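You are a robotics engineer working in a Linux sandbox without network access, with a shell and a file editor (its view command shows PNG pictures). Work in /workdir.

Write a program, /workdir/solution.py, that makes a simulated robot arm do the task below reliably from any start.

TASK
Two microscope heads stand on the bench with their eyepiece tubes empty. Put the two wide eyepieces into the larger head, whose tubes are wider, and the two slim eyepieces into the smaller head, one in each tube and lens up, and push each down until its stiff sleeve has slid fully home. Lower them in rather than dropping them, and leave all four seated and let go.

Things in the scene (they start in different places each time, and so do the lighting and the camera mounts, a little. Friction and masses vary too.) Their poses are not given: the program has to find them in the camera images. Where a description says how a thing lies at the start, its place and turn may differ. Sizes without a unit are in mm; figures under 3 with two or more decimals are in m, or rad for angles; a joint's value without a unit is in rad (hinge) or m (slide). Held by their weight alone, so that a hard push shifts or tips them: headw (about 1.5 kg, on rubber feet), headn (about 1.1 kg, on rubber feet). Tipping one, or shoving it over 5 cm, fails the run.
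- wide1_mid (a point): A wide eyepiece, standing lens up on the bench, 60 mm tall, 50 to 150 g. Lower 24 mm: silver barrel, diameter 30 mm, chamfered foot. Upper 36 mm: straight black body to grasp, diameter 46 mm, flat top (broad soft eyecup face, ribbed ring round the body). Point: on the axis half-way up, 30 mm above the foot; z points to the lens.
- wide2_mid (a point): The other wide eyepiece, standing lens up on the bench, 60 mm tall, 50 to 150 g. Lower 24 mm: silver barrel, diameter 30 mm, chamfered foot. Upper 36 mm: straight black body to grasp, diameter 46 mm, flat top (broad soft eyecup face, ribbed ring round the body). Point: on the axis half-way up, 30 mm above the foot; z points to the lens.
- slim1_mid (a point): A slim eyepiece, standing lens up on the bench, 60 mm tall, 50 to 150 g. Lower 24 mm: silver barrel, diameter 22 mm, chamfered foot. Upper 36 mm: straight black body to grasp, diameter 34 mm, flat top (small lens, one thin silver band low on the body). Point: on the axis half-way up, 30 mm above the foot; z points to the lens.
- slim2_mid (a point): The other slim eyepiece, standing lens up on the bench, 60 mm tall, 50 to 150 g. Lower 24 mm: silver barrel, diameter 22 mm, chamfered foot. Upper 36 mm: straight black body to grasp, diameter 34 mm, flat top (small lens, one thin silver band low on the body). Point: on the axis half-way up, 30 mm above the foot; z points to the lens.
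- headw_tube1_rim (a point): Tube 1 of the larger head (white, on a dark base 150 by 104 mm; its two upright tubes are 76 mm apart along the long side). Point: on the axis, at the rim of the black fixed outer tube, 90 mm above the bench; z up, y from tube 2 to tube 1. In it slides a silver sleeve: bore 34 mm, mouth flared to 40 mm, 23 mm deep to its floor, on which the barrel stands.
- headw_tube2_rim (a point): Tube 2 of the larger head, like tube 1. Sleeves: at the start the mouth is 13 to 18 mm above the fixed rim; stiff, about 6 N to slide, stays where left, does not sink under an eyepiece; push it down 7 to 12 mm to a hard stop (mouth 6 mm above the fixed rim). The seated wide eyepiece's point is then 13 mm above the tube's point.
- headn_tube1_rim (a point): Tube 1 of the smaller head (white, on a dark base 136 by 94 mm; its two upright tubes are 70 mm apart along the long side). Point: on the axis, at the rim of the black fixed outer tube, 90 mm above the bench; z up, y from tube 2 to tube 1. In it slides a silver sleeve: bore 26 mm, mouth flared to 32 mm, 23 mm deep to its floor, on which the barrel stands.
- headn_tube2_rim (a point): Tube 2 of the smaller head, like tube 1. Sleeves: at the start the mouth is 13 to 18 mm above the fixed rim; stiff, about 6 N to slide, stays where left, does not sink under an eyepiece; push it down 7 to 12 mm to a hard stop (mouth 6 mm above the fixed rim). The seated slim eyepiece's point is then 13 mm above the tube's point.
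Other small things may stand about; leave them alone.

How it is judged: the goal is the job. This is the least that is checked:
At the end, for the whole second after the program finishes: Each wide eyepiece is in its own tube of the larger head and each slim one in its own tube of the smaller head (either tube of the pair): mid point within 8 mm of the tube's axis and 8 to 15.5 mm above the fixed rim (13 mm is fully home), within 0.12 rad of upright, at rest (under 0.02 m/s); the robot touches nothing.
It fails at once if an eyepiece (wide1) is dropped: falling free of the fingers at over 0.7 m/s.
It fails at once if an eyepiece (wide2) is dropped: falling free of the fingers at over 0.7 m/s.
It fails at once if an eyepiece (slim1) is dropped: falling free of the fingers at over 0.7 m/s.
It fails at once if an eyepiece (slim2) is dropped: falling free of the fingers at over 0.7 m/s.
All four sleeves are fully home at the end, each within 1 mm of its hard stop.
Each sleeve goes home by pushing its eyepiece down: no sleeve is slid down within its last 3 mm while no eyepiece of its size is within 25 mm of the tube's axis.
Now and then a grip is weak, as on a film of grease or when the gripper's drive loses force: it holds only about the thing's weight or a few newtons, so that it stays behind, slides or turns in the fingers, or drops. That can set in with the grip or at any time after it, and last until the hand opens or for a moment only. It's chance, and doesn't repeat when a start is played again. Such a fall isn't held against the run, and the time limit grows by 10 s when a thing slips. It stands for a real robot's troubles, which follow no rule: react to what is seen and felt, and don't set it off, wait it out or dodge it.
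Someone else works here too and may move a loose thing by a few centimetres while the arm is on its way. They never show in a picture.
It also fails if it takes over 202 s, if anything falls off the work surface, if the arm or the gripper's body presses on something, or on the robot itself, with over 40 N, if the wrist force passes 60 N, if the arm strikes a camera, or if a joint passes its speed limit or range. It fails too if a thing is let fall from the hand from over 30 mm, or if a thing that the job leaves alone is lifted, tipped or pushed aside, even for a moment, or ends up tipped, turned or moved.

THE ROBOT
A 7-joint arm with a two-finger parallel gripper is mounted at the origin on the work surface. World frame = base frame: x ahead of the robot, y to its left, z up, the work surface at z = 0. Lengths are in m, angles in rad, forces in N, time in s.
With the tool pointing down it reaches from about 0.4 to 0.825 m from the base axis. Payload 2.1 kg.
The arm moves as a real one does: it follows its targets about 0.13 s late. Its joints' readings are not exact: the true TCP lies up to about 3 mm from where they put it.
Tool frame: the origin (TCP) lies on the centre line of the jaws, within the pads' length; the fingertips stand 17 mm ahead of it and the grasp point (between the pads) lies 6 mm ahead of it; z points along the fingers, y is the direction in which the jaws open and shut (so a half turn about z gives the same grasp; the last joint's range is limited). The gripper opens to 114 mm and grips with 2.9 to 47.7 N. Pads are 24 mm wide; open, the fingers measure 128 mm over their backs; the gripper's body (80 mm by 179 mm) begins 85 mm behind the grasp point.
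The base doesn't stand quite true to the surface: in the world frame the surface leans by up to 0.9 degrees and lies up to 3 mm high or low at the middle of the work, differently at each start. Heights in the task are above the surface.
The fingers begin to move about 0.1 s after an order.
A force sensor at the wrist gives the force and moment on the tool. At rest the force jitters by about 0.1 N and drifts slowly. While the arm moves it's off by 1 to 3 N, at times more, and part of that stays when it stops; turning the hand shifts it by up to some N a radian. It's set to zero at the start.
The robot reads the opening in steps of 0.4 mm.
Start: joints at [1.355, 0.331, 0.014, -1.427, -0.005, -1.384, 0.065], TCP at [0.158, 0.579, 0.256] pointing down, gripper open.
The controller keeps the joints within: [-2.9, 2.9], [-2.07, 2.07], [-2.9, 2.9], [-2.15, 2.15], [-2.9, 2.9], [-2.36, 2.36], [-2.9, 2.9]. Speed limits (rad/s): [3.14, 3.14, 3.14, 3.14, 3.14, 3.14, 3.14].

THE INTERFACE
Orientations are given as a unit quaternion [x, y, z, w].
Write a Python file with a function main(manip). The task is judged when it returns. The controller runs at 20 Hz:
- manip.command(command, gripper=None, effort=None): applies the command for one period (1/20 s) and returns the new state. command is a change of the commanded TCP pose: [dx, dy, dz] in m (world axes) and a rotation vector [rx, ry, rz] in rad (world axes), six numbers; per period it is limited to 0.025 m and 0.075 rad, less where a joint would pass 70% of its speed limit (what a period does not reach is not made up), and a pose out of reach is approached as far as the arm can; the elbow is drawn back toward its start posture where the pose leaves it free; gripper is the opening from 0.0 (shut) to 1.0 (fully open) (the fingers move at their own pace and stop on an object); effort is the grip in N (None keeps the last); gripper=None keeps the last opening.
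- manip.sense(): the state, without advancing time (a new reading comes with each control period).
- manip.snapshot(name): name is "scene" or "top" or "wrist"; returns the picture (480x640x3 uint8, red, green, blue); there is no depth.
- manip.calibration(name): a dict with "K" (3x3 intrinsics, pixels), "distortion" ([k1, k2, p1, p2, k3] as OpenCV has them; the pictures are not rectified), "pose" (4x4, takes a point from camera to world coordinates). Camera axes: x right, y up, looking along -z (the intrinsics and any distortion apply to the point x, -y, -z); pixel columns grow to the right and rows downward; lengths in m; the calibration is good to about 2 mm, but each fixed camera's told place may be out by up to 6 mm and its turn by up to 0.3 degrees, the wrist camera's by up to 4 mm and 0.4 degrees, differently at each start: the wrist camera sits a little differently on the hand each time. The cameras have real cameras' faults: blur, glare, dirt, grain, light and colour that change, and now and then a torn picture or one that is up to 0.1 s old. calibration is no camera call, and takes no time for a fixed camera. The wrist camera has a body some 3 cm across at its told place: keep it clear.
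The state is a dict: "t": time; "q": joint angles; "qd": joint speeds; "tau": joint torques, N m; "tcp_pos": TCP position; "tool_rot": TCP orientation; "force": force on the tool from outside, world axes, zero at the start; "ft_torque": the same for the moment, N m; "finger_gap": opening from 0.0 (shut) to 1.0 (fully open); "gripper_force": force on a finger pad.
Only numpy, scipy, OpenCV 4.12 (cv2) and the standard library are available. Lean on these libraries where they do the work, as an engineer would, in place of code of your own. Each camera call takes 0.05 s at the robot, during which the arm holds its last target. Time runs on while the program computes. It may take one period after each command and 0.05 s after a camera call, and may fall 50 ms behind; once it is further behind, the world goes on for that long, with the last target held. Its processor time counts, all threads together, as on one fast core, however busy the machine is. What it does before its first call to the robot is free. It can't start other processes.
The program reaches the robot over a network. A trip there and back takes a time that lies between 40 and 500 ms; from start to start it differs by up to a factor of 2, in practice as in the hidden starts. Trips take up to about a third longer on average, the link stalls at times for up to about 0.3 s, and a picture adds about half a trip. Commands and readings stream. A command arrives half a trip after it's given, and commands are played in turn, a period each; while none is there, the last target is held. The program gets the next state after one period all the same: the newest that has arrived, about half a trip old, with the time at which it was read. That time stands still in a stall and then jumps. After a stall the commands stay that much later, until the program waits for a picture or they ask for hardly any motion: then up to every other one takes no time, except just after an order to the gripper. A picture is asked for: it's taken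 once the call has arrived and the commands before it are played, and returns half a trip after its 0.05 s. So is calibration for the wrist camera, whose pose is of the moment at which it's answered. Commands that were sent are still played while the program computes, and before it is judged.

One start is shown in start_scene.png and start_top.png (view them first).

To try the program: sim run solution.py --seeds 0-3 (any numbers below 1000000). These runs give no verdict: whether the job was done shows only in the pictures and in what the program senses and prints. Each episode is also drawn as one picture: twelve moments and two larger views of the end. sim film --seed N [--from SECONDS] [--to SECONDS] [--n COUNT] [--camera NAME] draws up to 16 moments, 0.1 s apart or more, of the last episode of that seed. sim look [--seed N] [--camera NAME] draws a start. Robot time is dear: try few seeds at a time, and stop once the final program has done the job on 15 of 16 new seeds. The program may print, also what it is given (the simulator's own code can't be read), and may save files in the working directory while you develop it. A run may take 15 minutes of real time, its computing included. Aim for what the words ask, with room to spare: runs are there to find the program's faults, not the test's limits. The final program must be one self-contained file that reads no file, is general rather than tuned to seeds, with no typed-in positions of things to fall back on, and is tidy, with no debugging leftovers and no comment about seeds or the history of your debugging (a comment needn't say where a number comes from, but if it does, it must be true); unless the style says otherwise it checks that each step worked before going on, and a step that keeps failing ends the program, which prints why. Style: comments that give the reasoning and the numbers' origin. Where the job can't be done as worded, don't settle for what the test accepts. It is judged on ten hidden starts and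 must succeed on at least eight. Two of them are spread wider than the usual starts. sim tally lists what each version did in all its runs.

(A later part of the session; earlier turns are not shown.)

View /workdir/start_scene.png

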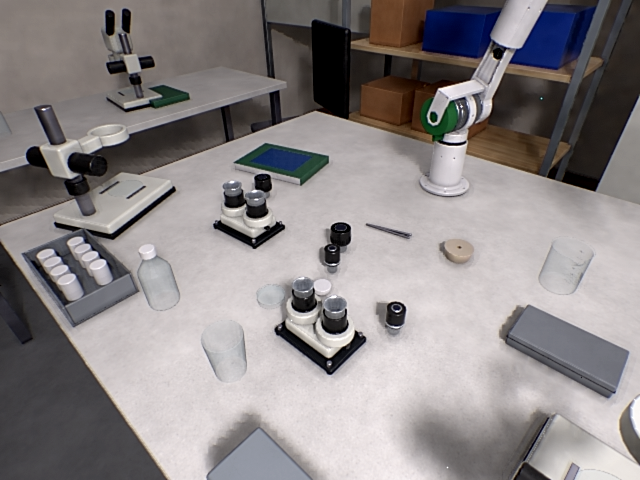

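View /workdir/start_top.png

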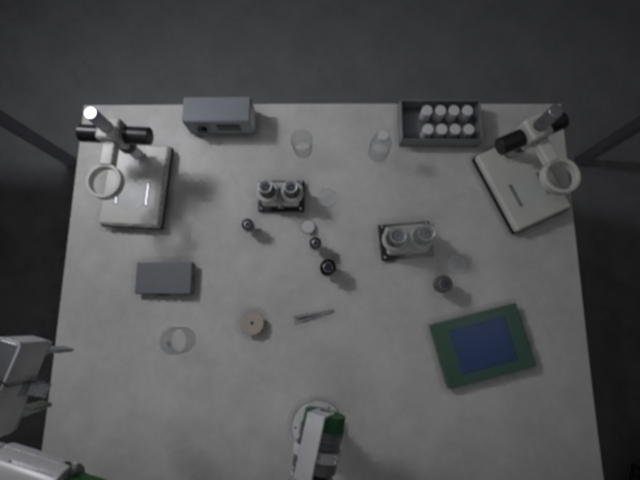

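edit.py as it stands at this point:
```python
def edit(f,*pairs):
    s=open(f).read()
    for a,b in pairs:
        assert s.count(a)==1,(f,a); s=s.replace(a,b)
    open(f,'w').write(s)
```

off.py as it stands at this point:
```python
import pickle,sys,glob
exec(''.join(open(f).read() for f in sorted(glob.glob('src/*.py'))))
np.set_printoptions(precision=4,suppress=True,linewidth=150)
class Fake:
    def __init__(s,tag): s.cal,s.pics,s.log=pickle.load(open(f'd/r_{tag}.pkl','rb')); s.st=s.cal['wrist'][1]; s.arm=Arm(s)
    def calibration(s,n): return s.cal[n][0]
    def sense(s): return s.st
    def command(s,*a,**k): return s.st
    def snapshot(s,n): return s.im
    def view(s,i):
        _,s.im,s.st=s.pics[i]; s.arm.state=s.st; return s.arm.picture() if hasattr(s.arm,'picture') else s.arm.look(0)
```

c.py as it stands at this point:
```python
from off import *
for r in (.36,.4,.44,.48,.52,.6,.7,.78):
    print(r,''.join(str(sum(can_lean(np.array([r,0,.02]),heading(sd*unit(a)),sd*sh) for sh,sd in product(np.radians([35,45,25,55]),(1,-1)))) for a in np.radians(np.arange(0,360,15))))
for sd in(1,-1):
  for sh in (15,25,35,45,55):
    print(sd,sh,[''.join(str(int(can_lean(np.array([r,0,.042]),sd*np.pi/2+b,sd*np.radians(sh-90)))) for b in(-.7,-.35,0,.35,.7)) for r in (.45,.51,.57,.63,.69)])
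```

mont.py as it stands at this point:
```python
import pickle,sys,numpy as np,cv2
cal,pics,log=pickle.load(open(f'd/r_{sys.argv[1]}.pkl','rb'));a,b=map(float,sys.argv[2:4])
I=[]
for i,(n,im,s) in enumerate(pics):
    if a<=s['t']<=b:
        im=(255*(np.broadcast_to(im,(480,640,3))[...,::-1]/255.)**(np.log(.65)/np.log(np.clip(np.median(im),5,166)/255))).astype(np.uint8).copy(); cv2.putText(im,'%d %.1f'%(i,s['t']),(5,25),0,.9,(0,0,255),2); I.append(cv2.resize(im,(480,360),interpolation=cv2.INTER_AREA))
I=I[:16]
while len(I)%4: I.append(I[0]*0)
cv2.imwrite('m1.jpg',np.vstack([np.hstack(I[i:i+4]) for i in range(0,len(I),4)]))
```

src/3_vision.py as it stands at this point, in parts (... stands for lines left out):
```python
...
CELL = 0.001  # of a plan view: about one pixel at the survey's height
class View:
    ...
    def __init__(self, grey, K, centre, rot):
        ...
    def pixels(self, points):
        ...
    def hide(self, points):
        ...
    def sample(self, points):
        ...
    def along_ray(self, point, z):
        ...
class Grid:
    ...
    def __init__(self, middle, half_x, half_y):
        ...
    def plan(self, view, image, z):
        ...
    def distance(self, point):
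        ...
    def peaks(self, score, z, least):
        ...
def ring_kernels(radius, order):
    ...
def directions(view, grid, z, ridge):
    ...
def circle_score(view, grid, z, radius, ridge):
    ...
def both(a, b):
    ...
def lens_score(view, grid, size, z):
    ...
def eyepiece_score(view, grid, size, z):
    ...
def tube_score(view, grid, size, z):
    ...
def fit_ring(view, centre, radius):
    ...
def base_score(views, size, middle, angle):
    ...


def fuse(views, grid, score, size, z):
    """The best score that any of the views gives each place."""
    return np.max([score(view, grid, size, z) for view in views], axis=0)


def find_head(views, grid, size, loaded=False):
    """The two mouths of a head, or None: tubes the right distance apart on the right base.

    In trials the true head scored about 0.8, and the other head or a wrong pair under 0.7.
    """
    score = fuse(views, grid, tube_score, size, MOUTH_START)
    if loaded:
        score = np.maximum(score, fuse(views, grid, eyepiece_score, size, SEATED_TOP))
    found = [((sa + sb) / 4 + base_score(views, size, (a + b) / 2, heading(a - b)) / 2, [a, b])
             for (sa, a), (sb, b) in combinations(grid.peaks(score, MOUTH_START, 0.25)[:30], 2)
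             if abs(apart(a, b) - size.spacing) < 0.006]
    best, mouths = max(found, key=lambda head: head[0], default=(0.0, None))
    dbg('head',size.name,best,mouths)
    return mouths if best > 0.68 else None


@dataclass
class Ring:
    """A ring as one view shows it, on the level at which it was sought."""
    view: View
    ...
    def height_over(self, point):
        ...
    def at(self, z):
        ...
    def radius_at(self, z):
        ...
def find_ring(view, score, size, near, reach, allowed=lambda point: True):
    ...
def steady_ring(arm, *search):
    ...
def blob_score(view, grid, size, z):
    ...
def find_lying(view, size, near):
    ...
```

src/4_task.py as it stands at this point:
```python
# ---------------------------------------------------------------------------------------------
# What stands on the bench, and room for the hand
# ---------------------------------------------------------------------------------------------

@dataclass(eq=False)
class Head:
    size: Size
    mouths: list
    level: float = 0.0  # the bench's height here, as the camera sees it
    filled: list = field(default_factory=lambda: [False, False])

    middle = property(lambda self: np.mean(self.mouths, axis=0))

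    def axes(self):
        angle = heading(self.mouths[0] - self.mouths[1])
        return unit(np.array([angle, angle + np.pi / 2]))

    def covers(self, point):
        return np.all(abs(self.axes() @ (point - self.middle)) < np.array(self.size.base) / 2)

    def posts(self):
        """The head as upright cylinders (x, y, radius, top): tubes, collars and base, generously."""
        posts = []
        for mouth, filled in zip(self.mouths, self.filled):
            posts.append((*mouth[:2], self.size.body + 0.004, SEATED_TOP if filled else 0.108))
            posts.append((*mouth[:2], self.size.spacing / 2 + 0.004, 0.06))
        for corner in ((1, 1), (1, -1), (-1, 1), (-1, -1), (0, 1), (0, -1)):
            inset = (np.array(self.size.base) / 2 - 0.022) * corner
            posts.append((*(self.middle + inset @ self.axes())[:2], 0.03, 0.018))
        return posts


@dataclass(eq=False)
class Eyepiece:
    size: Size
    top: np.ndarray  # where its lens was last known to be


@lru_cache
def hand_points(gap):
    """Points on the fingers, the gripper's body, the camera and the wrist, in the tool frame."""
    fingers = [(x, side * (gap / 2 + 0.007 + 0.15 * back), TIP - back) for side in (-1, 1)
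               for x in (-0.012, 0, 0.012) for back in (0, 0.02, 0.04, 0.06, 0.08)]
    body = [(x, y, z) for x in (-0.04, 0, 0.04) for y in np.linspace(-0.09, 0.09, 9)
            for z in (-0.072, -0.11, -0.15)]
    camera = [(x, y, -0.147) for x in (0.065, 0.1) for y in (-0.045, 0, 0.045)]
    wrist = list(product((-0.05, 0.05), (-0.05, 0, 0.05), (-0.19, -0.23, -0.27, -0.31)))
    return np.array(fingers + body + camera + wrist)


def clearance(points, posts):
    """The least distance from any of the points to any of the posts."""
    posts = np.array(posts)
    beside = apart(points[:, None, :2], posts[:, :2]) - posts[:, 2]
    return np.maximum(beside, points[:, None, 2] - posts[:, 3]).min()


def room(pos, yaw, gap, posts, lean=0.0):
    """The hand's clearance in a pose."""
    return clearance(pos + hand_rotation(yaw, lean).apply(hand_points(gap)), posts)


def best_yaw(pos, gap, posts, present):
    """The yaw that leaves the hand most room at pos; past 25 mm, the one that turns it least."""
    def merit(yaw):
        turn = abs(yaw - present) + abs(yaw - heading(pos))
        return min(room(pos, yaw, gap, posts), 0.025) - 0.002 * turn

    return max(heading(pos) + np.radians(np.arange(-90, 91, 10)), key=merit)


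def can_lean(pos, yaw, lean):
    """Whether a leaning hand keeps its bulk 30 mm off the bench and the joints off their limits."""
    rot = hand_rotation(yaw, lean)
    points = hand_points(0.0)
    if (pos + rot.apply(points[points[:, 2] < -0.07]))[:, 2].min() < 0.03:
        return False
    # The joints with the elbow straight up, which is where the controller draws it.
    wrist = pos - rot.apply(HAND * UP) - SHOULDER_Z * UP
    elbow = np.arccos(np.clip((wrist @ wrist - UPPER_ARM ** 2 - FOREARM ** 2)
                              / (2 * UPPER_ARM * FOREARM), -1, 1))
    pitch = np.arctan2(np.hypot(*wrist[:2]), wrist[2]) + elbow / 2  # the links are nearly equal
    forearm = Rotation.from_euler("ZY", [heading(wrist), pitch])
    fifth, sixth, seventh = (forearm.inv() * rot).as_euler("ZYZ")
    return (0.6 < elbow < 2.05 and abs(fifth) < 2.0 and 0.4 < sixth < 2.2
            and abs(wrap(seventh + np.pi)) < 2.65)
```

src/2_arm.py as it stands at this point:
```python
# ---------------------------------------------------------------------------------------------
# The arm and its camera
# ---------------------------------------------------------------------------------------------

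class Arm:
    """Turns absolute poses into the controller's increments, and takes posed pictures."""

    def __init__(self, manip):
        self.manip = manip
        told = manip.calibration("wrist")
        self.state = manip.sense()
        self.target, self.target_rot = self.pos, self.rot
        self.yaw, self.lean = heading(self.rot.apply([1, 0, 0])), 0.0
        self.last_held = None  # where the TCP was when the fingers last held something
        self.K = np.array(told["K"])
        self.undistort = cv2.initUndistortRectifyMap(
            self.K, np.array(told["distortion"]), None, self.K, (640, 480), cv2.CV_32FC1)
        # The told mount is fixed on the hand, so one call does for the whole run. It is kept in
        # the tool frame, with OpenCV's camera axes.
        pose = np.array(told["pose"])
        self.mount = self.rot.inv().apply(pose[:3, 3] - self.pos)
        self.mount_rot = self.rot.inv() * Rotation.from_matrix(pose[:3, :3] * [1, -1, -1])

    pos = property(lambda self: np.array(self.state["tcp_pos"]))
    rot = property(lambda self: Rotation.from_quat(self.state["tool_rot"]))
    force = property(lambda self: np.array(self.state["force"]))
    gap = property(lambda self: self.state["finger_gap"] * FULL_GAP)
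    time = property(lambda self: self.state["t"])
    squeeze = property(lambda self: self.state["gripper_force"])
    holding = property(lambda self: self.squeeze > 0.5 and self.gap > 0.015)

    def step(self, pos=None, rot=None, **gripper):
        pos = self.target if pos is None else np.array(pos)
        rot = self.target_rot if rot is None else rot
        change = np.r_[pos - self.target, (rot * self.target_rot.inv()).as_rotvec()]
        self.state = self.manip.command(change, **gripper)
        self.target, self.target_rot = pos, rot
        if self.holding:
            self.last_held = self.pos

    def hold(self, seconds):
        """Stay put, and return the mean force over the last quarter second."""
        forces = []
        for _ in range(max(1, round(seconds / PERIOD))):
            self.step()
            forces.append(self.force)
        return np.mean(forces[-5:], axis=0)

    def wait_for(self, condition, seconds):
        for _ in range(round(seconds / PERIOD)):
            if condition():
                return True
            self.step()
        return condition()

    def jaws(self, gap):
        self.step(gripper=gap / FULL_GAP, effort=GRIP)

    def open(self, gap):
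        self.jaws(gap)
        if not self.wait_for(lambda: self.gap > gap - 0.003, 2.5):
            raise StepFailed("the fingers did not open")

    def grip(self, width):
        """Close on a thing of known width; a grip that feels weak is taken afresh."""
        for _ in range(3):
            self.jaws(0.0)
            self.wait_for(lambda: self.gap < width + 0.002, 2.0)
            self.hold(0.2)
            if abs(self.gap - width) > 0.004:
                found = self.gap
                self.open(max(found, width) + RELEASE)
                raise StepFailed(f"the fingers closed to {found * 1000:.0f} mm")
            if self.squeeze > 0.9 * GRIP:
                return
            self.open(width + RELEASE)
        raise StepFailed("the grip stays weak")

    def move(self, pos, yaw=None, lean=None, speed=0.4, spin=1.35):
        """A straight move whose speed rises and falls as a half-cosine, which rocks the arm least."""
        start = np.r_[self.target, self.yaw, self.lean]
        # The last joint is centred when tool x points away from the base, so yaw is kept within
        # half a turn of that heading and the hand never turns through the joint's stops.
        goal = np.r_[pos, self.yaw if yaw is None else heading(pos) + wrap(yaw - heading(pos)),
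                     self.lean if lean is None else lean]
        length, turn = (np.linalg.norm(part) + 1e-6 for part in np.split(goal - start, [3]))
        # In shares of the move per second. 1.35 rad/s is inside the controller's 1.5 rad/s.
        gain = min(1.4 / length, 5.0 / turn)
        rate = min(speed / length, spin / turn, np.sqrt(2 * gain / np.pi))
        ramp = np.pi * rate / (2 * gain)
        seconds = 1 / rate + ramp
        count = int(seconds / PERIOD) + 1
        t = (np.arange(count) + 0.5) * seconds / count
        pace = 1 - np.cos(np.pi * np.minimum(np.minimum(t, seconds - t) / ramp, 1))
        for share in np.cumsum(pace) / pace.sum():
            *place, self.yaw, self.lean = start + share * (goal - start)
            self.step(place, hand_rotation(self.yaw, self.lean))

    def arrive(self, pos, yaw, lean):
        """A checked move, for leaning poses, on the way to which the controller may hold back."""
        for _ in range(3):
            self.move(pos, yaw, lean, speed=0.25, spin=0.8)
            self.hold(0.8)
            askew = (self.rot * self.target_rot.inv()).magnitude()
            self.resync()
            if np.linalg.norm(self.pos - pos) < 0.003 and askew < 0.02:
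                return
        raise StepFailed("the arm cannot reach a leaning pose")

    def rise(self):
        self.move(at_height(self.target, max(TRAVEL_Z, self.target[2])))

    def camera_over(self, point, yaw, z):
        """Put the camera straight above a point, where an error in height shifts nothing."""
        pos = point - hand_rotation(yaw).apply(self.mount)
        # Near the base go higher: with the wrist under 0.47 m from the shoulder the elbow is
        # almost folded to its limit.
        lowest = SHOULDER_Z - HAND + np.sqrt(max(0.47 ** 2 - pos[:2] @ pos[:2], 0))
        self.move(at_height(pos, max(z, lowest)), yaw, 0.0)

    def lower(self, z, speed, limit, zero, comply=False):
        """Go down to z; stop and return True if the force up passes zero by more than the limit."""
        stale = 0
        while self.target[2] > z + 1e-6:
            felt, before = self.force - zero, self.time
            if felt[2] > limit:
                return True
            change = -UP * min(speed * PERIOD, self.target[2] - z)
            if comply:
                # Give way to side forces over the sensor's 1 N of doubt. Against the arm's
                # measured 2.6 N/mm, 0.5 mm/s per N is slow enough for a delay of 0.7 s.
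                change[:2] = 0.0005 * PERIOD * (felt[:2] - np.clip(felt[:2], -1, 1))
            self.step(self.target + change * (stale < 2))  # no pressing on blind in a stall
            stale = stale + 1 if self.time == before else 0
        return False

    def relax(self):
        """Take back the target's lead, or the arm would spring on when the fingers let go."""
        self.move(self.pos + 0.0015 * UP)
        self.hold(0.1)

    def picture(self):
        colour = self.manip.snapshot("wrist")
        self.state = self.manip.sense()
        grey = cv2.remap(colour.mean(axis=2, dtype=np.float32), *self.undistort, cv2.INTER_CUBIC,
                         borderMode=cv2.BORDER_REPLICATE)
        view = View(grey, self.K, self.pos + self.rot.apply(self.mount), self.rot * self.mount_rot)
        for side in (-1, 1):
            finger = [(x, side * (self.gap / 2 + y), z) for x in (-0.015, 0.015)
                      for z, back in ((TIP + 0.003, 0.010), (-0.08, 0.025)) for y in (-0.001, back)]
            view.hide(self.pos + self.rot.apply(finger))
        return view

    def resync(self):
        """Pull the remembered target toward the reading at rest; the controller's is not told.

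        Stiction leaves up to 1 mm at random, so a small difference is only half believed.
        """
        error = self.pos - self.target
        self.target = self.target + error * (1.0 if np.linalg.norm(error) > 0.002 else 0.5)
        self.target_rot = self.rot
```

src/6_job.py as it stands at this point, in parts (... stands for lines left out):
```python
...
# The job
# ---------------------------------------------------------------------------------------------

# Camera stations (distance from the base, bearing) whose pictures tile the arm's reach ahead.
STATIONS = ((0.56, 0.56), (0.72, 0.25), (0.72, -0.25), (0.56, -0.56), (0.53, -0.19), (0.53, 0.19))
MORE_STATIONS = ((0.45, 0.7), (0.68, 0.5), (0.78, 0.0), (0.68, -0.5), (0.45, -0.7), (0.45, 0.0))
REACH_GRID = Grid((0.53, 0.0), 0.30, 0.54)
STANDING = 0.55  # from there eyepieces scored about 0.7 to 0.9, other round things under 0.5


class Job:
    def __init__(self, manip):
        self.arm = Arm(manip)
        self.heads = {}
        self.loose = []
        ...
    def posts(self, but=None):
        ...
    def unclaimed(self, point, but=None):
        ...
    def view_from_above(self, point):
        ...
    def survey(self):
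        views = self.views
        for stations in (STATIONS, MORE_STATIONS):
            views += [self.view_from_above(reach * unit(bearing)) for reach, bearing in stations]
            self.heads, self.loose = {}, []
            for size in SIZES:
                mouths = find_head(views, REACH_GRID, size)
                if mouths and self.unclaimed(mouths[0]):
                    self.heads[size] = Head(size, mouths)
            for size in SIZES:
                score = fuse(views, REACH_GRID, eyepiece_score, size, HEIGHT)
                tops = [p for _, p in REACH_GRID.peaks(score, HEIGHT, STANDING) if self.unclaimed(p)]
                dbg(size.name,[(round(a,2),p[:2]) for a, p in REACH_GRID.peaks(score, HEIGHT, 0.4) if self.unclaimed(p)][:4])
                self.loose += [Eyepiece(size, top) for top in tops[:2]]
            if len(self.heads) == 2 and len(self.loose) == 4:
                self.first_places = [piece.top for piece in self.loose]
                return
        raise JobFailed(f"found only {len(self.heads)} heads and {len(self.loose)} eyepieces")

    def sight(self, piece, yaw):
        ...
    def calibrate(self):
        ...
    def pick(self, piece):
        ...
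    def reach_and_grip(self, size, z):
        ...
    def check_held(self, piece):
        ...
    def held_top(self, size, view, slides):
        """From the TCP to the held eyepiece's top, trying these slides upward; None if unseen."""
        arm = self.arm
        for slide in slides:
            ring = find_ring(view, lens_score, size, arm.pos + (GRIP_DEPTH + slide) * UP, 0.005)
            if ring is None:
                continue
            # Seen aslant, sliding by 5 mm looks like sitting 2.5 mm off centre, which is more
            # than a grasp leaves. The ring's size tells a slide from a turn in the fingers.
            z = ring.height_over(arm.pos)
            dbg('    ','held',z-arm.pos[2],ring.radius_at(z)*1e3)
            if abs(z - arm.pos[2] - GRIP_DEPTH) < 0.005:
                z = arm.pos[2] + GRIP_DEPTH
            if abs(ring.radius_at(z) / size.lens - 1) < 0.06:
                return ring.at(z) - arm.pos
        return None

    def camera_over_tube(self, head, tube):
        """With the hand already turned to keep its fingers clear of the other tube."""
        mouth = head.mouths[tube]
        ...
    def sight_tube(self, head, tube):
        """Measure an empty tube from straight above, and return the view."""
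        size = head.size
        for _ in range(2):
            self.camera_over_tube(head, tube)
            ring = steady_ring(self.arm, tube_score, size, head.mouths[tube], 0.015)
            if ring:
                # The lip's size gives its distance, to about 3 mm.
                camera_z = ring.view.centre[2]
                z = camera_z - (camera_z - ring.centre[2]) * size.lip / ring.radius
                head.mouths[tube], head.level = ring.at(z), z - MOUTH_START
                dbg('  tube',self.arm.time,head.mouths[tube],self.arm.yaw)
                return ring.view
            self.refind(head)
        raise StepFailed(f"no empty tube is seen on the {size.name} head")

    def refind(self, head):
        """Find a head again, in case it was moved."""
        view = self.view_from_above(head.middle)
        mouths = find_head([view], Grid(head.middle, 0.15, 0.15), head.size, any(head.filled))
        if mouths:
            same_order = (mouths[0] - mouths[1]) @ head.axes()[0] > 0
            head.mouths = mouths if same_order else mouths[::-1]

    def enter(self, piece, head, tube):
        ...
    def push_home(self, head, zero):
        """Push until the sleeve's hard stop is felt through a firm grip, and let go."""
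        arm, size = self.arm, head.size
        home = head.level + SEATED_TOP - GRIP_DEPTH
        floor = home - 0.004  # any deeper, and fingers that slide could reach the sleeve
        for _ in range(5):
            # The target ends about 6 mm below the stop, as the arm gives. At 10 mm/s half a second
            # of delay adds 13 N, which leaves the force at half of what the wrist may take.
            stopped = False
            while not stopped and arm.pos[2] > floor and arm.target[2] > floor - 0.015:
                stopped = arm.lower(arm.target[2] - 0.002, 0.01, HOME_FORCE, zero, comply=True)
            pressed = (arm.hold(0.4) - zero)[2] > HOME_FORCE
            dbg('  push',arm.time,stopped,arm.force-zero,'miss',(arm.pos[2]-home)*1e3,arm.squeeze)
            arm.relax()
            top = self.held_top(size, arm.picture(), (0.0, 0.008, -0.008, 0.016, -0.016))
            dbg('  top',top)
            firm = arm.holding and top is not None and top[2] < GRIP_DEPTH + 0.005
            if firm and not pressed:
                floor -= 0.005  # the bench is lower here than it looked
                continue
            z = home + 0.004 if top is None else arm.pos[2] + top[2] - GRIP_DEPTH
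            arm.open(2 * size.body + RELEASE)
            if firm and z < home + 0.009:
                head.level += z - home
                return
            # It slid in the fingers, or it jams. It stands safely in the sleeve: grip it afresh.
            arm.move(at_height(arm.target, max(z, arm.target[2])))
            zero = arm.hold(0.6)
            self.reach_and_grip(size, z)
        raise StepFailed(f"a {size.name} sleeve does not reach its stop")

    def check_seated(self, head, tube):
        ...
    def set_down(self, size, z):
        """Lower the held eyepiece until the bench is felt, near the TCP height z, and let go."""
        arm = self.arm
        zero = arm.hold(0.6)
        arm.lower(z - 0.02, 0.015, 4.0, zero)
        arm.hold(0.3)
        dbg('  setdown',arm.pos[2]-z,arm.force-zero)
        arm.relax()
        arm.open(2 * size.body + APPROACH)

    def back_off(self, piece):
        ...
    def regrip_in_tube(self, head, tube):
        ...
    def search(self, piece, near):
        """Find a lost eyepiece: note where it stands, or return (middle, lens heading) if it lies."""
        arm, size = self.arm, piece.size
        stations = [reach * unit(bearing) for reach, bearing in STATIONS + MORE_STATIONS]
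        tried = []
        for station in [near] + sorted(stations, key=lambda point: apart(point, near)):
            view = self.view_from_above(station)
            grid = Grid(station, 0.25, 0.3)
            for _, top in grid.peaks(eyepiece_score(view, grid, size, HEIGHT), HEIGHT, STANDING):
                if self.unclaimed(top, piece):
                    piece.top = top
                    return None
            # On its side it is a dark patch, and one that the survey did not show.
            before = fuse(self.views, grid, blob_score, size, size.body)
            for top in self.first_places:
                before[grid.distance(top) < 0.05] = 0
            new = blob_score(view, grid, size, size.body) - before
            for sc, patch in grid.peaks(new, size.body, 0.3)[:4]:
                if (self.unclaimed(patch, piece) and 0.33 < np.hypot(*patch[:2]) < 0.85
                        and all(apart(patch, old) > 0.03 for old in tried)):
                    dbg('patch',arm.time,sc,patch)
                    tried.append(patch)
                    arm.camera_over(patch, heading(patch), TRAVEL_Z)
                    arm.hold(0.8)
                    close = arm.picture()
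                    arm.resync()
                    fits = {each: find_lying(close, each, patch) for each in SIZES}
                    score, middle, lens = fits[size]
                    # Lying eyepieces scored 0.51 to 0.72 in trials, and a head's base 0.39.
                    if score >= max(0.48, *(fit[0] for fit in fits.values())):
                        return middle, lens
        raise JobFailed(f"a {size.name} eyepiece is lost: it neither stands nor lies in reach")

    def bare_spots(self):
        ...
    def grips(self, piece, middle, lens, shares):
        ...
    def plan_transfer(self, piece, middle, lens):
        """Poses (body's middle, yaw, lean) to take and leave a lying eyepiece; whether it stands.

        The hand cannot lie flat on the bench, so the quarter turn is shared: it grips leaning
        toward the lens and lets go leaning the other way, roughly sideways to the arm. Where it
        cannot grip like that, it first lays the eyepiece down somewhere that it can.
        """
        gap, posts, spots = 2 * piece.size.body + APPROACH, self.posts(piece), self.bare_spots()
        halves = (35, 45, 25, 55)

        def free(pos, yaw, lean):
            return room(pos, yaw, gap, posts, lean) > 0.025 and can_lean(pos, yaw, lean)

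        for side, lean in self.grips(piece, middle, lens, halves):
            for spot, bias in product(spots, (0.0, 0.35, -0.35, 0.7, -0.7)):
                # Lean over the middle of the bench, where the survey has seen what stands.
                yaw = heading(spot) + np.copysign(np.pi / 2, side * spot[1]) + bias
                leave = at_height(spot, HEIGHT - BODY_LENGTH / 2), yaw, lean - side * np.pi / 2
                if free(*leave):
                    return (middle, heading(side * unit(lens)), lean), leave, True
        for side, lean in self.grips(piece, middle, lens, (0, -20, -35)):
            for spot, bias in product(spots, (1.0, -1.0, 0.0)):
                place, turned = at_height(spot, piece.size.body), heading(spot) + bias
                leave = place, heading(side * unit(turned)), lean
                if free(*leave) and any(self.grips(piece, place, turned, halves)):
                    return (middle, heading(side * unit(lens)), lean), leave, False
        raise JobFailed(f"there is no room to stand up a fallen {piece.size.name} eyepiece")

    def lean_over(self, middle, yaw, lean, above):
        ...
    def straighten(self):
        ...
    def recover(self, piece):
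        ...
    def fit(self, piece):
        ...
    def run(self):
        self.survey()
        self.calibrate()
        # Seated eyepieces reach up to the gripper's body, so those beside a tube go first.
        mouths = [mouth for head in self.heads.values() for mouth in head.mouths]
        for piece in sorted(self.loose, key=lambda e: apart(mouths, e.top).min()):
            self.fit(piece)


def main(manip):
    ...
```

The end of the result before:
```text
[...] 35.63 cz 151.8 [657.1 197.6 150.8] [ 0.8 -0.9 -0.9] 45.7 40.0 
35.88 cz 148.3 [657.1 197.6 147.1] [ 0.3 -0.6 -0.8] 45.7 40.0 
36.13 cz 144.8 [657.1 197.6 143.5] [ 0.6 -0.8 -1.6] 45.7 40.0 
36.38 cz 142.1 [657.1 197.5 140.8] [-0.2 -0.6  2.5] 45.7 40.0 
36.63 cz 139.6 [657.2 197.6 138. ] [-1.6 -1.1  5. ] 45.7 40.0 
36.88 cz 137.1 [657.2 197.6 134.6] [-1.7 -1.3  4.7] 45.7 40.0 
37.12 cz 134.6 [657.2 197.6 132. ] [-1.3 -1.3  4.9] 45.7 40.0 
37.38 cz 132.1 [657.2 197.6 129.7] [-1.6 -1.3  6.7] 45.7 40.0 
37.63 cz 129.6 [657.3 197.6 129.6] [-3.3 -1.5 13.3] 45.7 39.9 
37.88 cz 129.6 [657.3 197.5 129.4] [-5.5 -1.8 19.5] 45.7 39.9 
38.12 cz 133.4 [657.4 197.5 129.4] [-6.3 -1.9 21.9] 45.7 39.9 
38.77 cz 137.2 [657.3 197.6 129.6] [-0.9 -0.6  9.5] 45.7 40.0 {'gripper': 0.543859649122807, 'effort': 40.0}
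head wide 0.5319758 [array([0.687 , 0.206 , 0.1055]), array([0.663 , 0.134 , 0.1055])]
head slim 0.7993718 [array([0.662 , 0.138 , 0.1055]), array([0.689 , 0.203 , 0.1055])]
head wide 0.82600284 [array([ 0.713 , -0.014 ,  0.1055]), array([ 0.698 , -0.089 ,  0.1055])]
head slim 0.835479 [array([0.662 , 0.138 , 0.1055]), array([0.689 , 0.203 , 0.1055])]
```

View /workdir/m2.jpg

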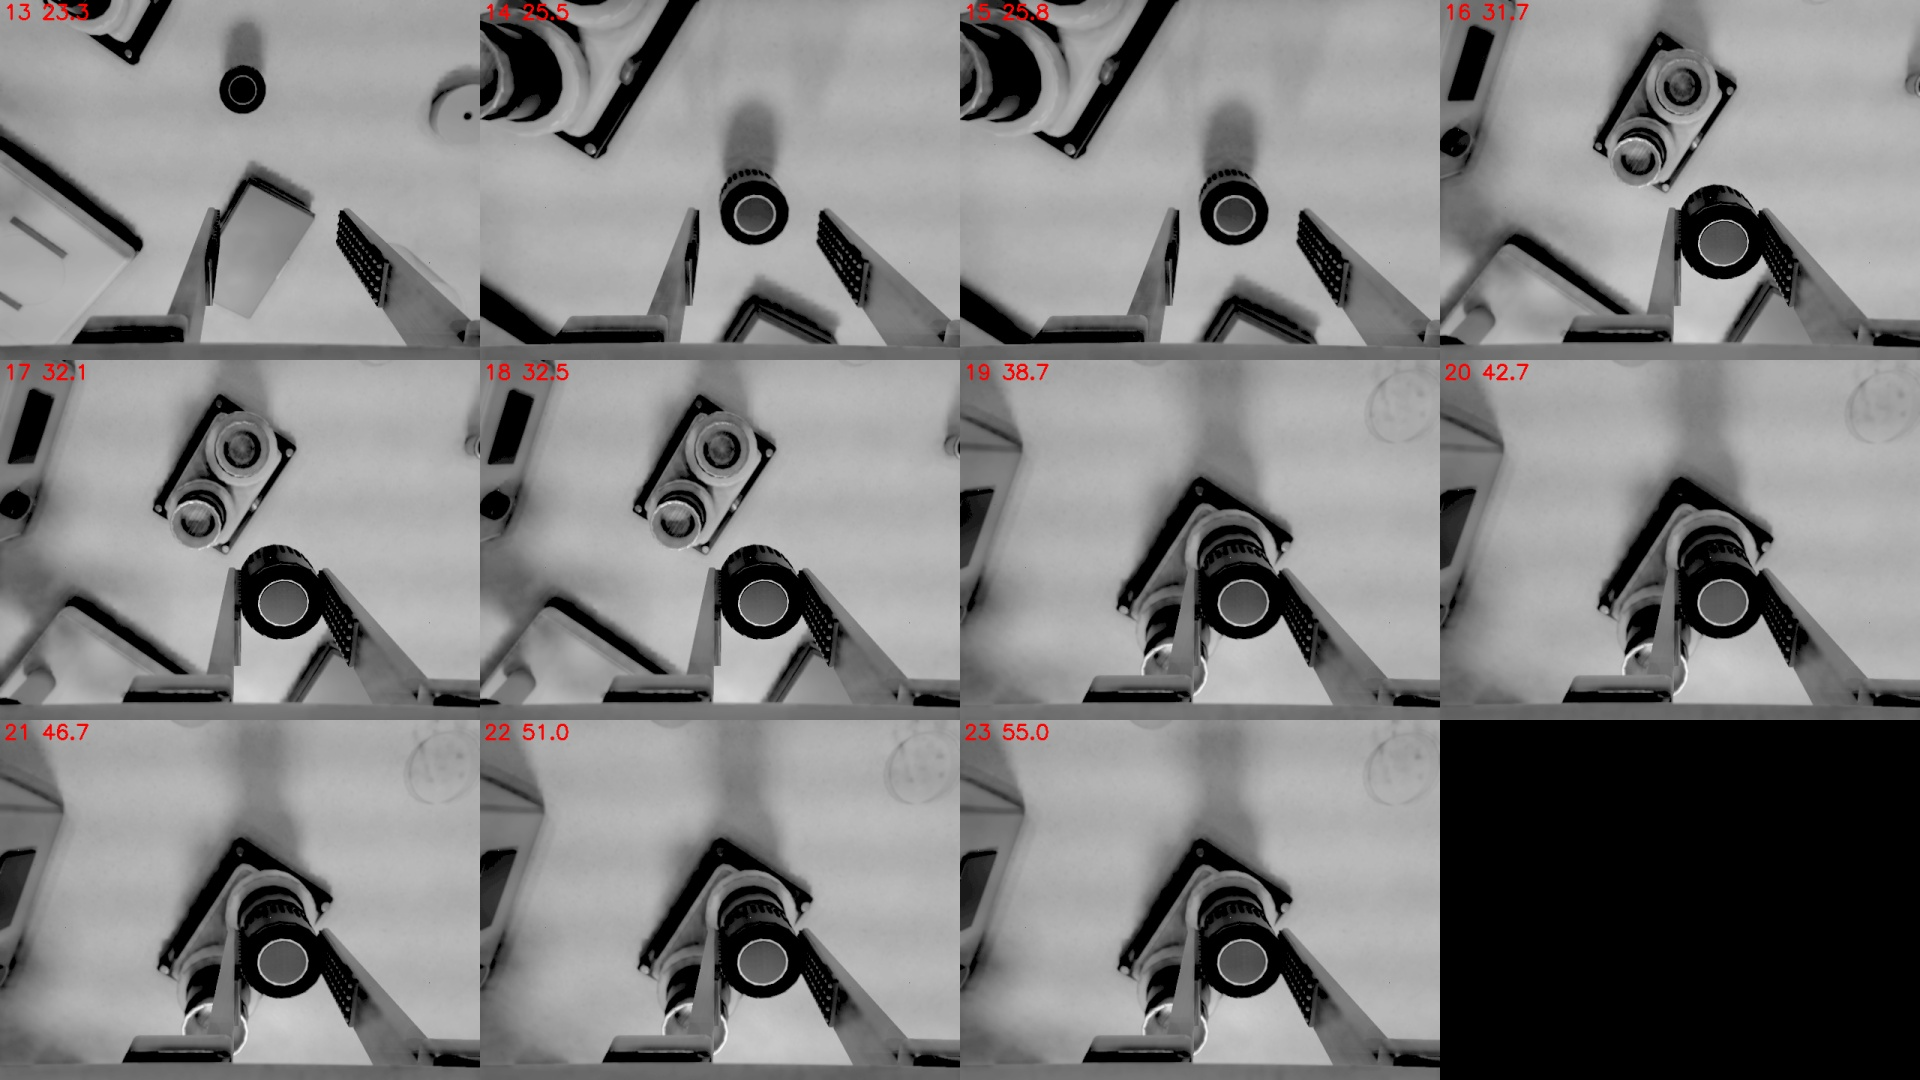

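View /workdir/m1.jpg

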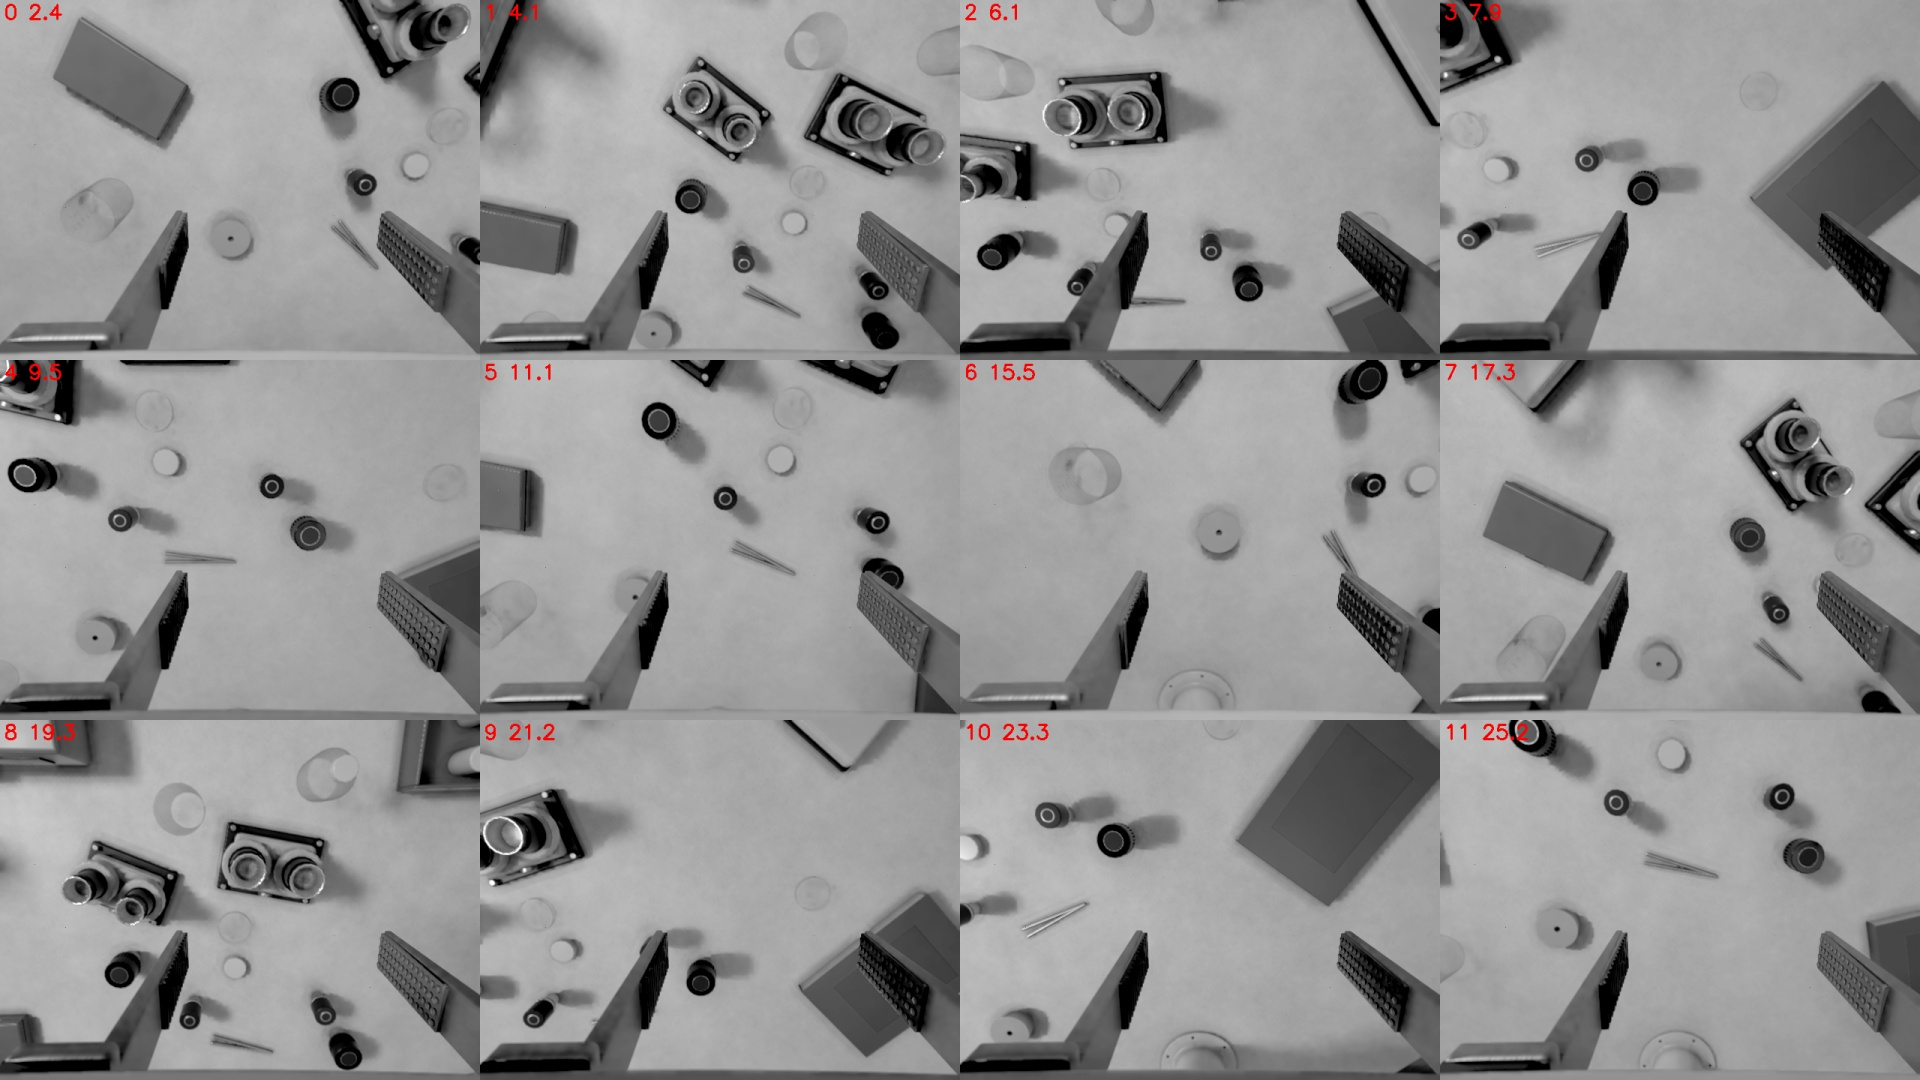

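```bash
cd /workdir; python3 - <<'E'
from edit import edit
s=open('src/3_vision.py').read()
a,b=s.index('def find_head('),s.index('@dataclass\nclass Ring')
s=s[:a]+'''def find_head(views, grid, size, loaded=False):
    """(score, two mouths) of the best pair of tubes the right distance apart on the right base."""
    scores = [tube_score(view, grid, size, MOUTH_START) for view in views]
    if loaded:
        scores = [np.maximum(score, eyepiece_score(view, grid, size, SEATED_TOP))
                  for score, view in zip(scores, views)]
    # Spacing is truest within one view; all together serve when none shows both tubes well.
    found = [((sa + sb) / 4 + base_score(views, size, (a + b) / 2, heading(a - b)) / 2, [a, b])
             for score in scores + [np.max(scores, axis=0)]
             for (sa, a), (sb, b) in combinations(grid.peaks(score, MOUTH_START, 0.35)[:12], 2)
             if abs(apart(a, b) - size.spacing) < 0.005]
    return max(found, key=lambda head: head[0], default=(0.0, None))


'''+s[b:]
open('src/3_vision.py','w').write(s)
edit('src/2_arm.py',('''            self.last_held = self.pos
''','''            self.last_held = self.pos
        self.slackened |= self.squeeze < 0.9 * GRIP
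'''),('''        self.K = np''','''        self.slackened = False  # whether the grip has felt weak since it was taken
        self.K = np'''),('''0.9 * GRIP:
                return
''','''0.9 * GRIP:
                self.slackened = False
                return
'''))
edit('src/6_job.py',('''            for size in SIZES:
                mouths = find_head(views, REACH_GRID, size)
                if mouths and self.unclaimed(mouths[0]):
''','''            found = [(*find_head(views, REACH_GRID, size), size) for size in SIZES]
            for score, mouths, size in sorted(found, key=lambda head: -head[0]):
                dbg('head',size.name,float(score))
                if score > HEAD_SEEN and self.unclaimed(mouths[0]):
'''),('''STANDING = 0.55  # from there eyepieces scored about 0.7 to 0.9, other round things under 0.5
''','''STANDING = 0.55   # from there an eyepiece typically scores 0.8, another round thing 0.45
HEAD_SEEN = 0.66  # and a head 0.8, but the head of the other size 0.6
'''),('''    def pick(''','''    def measure(self, head):
        """Confirm a head from close by. Its tubes' known spacing gives their height."""
        size = head.size
        for _ in range(3):
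            across = head.axes()[1]  # the camera looks along this, so the fingers hide no tube
            self.arm.camera_over(head.middle, heading(across * np.sign(across @ head.middle)), TRAVEL_Z)
            first = steady_ring(self.arm, tube_score, size, head.mouths[0], 0.015)
            second = first and find_ring(first.view, tube_score, size, head.mouths[1], 0.015)
            if second:
                scale = size.spacing / apart(first.centre, second.centre)
                level = (first.view.centre[2] - MOUTH_START) * (1 - scale)
                dbg('level',self.arm.time,size.name,level*1e3)
                if abs(level) < 0.018:  # all that the bench, the arm and the camera can be out by
                    head.level = level
                    head.mouths = [ring.at(MOUTH_START + level) for ring in (first, second)]
                    return
            self.refind(head)
        raise JobFailed(f"the {size.name} head's tubes cannot be measured")

    def pick('''),('''                # The lip's size gives its distance, to about 3 mm.
                camera_z = ring.view.centre[2]
                z = camera_z - (camera_z - ring.centre[2]) * size.lip / ring.radius
                head.mouths[tube], head.level = ring.at(z), z - MOUTH_START
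''','''                head.mouths[tube] = ring.centre
'''),('''        mouths = find_head([view], Grid(head.middle, 0.15, 0.15), head.size, any(head.filled))
        if mouths:
''','''        score, mouths = find_head([view], Grid(head.middle, 0.15, 0.15), head.size, any(head.filled))
        if score > HEAD_SEEN:
            mouths = [view.along_ray(mouth, MOUTH_START + head.level) for mouth in mouths]
'''),('''        self.calibrate()
''','''        self.calibrate()
        for head in sorted(self.heads.values(), key=lambda h: apart(h.middle, self.arm.pos)):
            self.measure(head)
'''),('''                return ring.at(z) - arm.pos
        return None
''','''                return ring.at(z) - arm.pos
        # In the hand's shadow the lens may not show. Then trust a grip that has always felt firm;
        # the force on the way down is the check.
        dbg('  unseen None',arm.slackened)
        return None if arm.slackened else GRIP_DEPTH * UP
'''),('trying these slides upward; None if unseen','trying these slides upward; None if unknown'),
('''        for _ in range(5):
            # The target''','''        regrip_z = None
        for _ in range(5):
            if regrip_z is not None:
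                arm.move(at_height(arm.target, max(regrip_z, arm.target[2])))
                zero = arm.hold(0.6)
                self.reach_and_grip(size, regrip_z)
            # The target'''),('''it looked
''','''it looked
                regrip_z = None
'''),('z < home + 0.009','abs(z - home) < 0.01'),('''            arm.move(at_height(arm.target, max(z, arm.target[2])))
            zero = arm.hold(0.6)
            self.reach_and_grip(size, z)
''','''            regrip_z = z
'''),
('''            for sc, patch in grid.peaks(new, size.body, 0.3)[:4]:
''','''            for x, y, radius, top in self.posts(piece):  # known things, as this view displaces them
                for z in np.linspace(size.body, top, 4) if top > 0.05 else ():
                    new[grid.distance(view.along_ray(np.array([x, y, z]), size.body)) < radius] = 0
            for sc, patch in grid.peaks(new, size.body, 0.6)[:4]:
'''),('''        for station in [near] + sorted''','''        # The camera sees much further toward the base than away from it.
        first = near + 0.07 * unit(heading(near))
        for station in [first] + sorted'''),('(0, -20, -35)','(0, -20, -35, -50)'),
('''        for _ in range(3):
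            view = self.sight_tube(head, tube)
''','''        for _ in range(3):
            self.check_held(piece)
            view = self.sight_tube(head, tube)
'''),('arm.lower(z - 0.02, 0.015, 4.0, zero)','arm.lower(z - 0.02, 0.012, 4.0, zero)'))
edit('src/4_task.py',('0.022) * corner','0.02) * corner'),('0.03, 0.018','0.025, 0.018'))
E
cat > c.py <<'E'
from off import *
import re,time
for t in re.findall(r'tag (\d+)',open('o1.txt').read())+['lie0','lie1','260586','a3','a4','262712','drop6']:
    F=Fake(t); V=[F.view(i) for i in range(6)]; t0=time.time()
    print(t,[(round(float(s),2),np.mean(m,0)[:2],round(apart(*m)*1e3)) for s,m in [find_head(V,REACH_GRID,z) for z in SIZES]],round(time.time()-t0,1))
E
python3 c.py; for t in $(grep -o 'tag .*' o1.txt | cut -c5-); do echo $t $(grep lens_score d/l_$t.txt | awk '{print $NF"/"$2}' | sort | head -3) '|' $(grep tube_score d/l_$t.txt | awk '{print $NF"/"$2}' | sort | head -4) '|' $(grep eyepiece_score d/l_$t.txt | awk '{print $2"/"$NF}' | sort | head -3); done; python3 mont.py 259937 8 48
```

View /workdir/m1.jpg

```text
301918 [(0.81, array([0.681 , 0.1545]), 76), (0.79, array([ 0.5645, -0.1415]), 70)] 1.9
252153 [(0.76, array([0.6885, 0.0765]), 80), (0.83, array([ 0.502 , -0.1415]), 70)] 2.3
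259937 [(0.84, array([ 0.5585, -0.1295]), 77), (0.84, array([0.6205, 0.1875]), 72)] 2.3
297517 [(0.53, array([0.675, 0.17 ]), 76), (0.8, array([0.6755, 0.1705]), 70)] 1.9
275069 [(0.84, array([ 0.6075, -0.135 ]), 77), (0.81, array([0.699, 0.119]), 71)] 1.8
256523 [(0.78, array([0.549, 0.131]), 77), (0.71, array([ 0.6065, -0.232 ]), 71)] 2.0
266167 [(0.51, array([0.5855, 0.142 ]), 71), (0.85, array([0.5775, 0.14  ]), 71)] 1.7
286372 [(0.83, array([0.6625, 0.239 ]), 78), (0.86, array([ 0.6525, -0.1365]), 71)] 2.0
lie0 [(0.75, array([0.626, 0.133]), 77), (0.79, array([ 0.608, -0.069]), 71)] 2.2
lie1 [(0.84, array([ 0.656, -0.12 ]), 77), (0.87, array([0.497 , 0.2365]), 71)] 2.3
260586 [(0.82, array([0.53, 0.19]), 74), (0.82, array([ 0.584 , -0.1355]), 72)] 1.9
a3 [(0.87, array([ 0.486 , -0.2375]), 77), (0.78, array([0.6715, 0.0575]), 67)] 2.3
a4 [(0.84, array([0.61  , 0.1615]), 76), (0.81, array([ 0.59  , -0.1635]), 71)] 2.3
262712 [(0.85, array([ 0.5695, -0.135 ]), 75), (0.83, array([0.644 , 0.1825]), 71)] 2.0
drop6 [(0.78, array([0.5875, 0.16  ]), 78), (0.83, array([ 0.661, -0.191]), 70)] 1.7
301918 0.7969/0.6851 0.7969/0.7401 0.8125/0.6611 | 0.8594/0.6768 0.875/0.634 0.8906/0.655 0.8906/0.7191 | 0.7821/1 0.7918/0.9375 0.7955/1
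252153 0.8125/0.7445 0.8125/0.7693 0.8281/0.6983 | 0.7344/0.6551 0.7656/0.6567 0.7812/0.653 0.8125/0.6481 | 0.5176/0 0.7481/1 0.7491/1
259937 0.75/0.5424 0.7812/0.5416 0.7812/0.6013 | 0.7969/0.7645 0.8125/0.717 0.8125/0.7176 0.8281/0.6751 | 0.4793/0.5469 0.728/1 0.7609/1
297517 0.8281/0.6688 0.8281/0.6743 0.8281/0.7306 | 0.8906/0.6095 0.9219/0.6353 0.9219/0.6382 0.9219/0.6801 | 0.8124/1 0.8142/1 0.8255/1
275069 0.8125/0.5591 0.8125/0.5833 0.8125/0.6149 | 0.8125/0.6415 0.8281/0.6267 0.8594/0.6167 0.875/0.616 | 0.7218/1 0.7474/1 0.7562/1
256523 0.8125/0.6587 0.8125/0.6594 0.8125/0.6682 | 0.9062/0.6273 0.9062/0.6496 0.9219/0.5453 0.9375/0.5148 | 0.7665/1 0.7695/1 0.7848/1
266167 0.8281/0.6823 0.8281/0.7161 0.8281/0.7314 | 0.9062/0.665 0.9219/0.6613 0.9219/0.7125 0.9531/0.6635 | 0.7757/1 0.8076/1 0.8213/1
286372 0.7656/0.3694 0.8281/0.778 0.8281/0.7844 | 0.6875/0.5996 0.7031/0.5951 0.7188/0.6194 0.9062/0.7472 | 0.6808/1 0.6867/1 0.7326/0.9844
```

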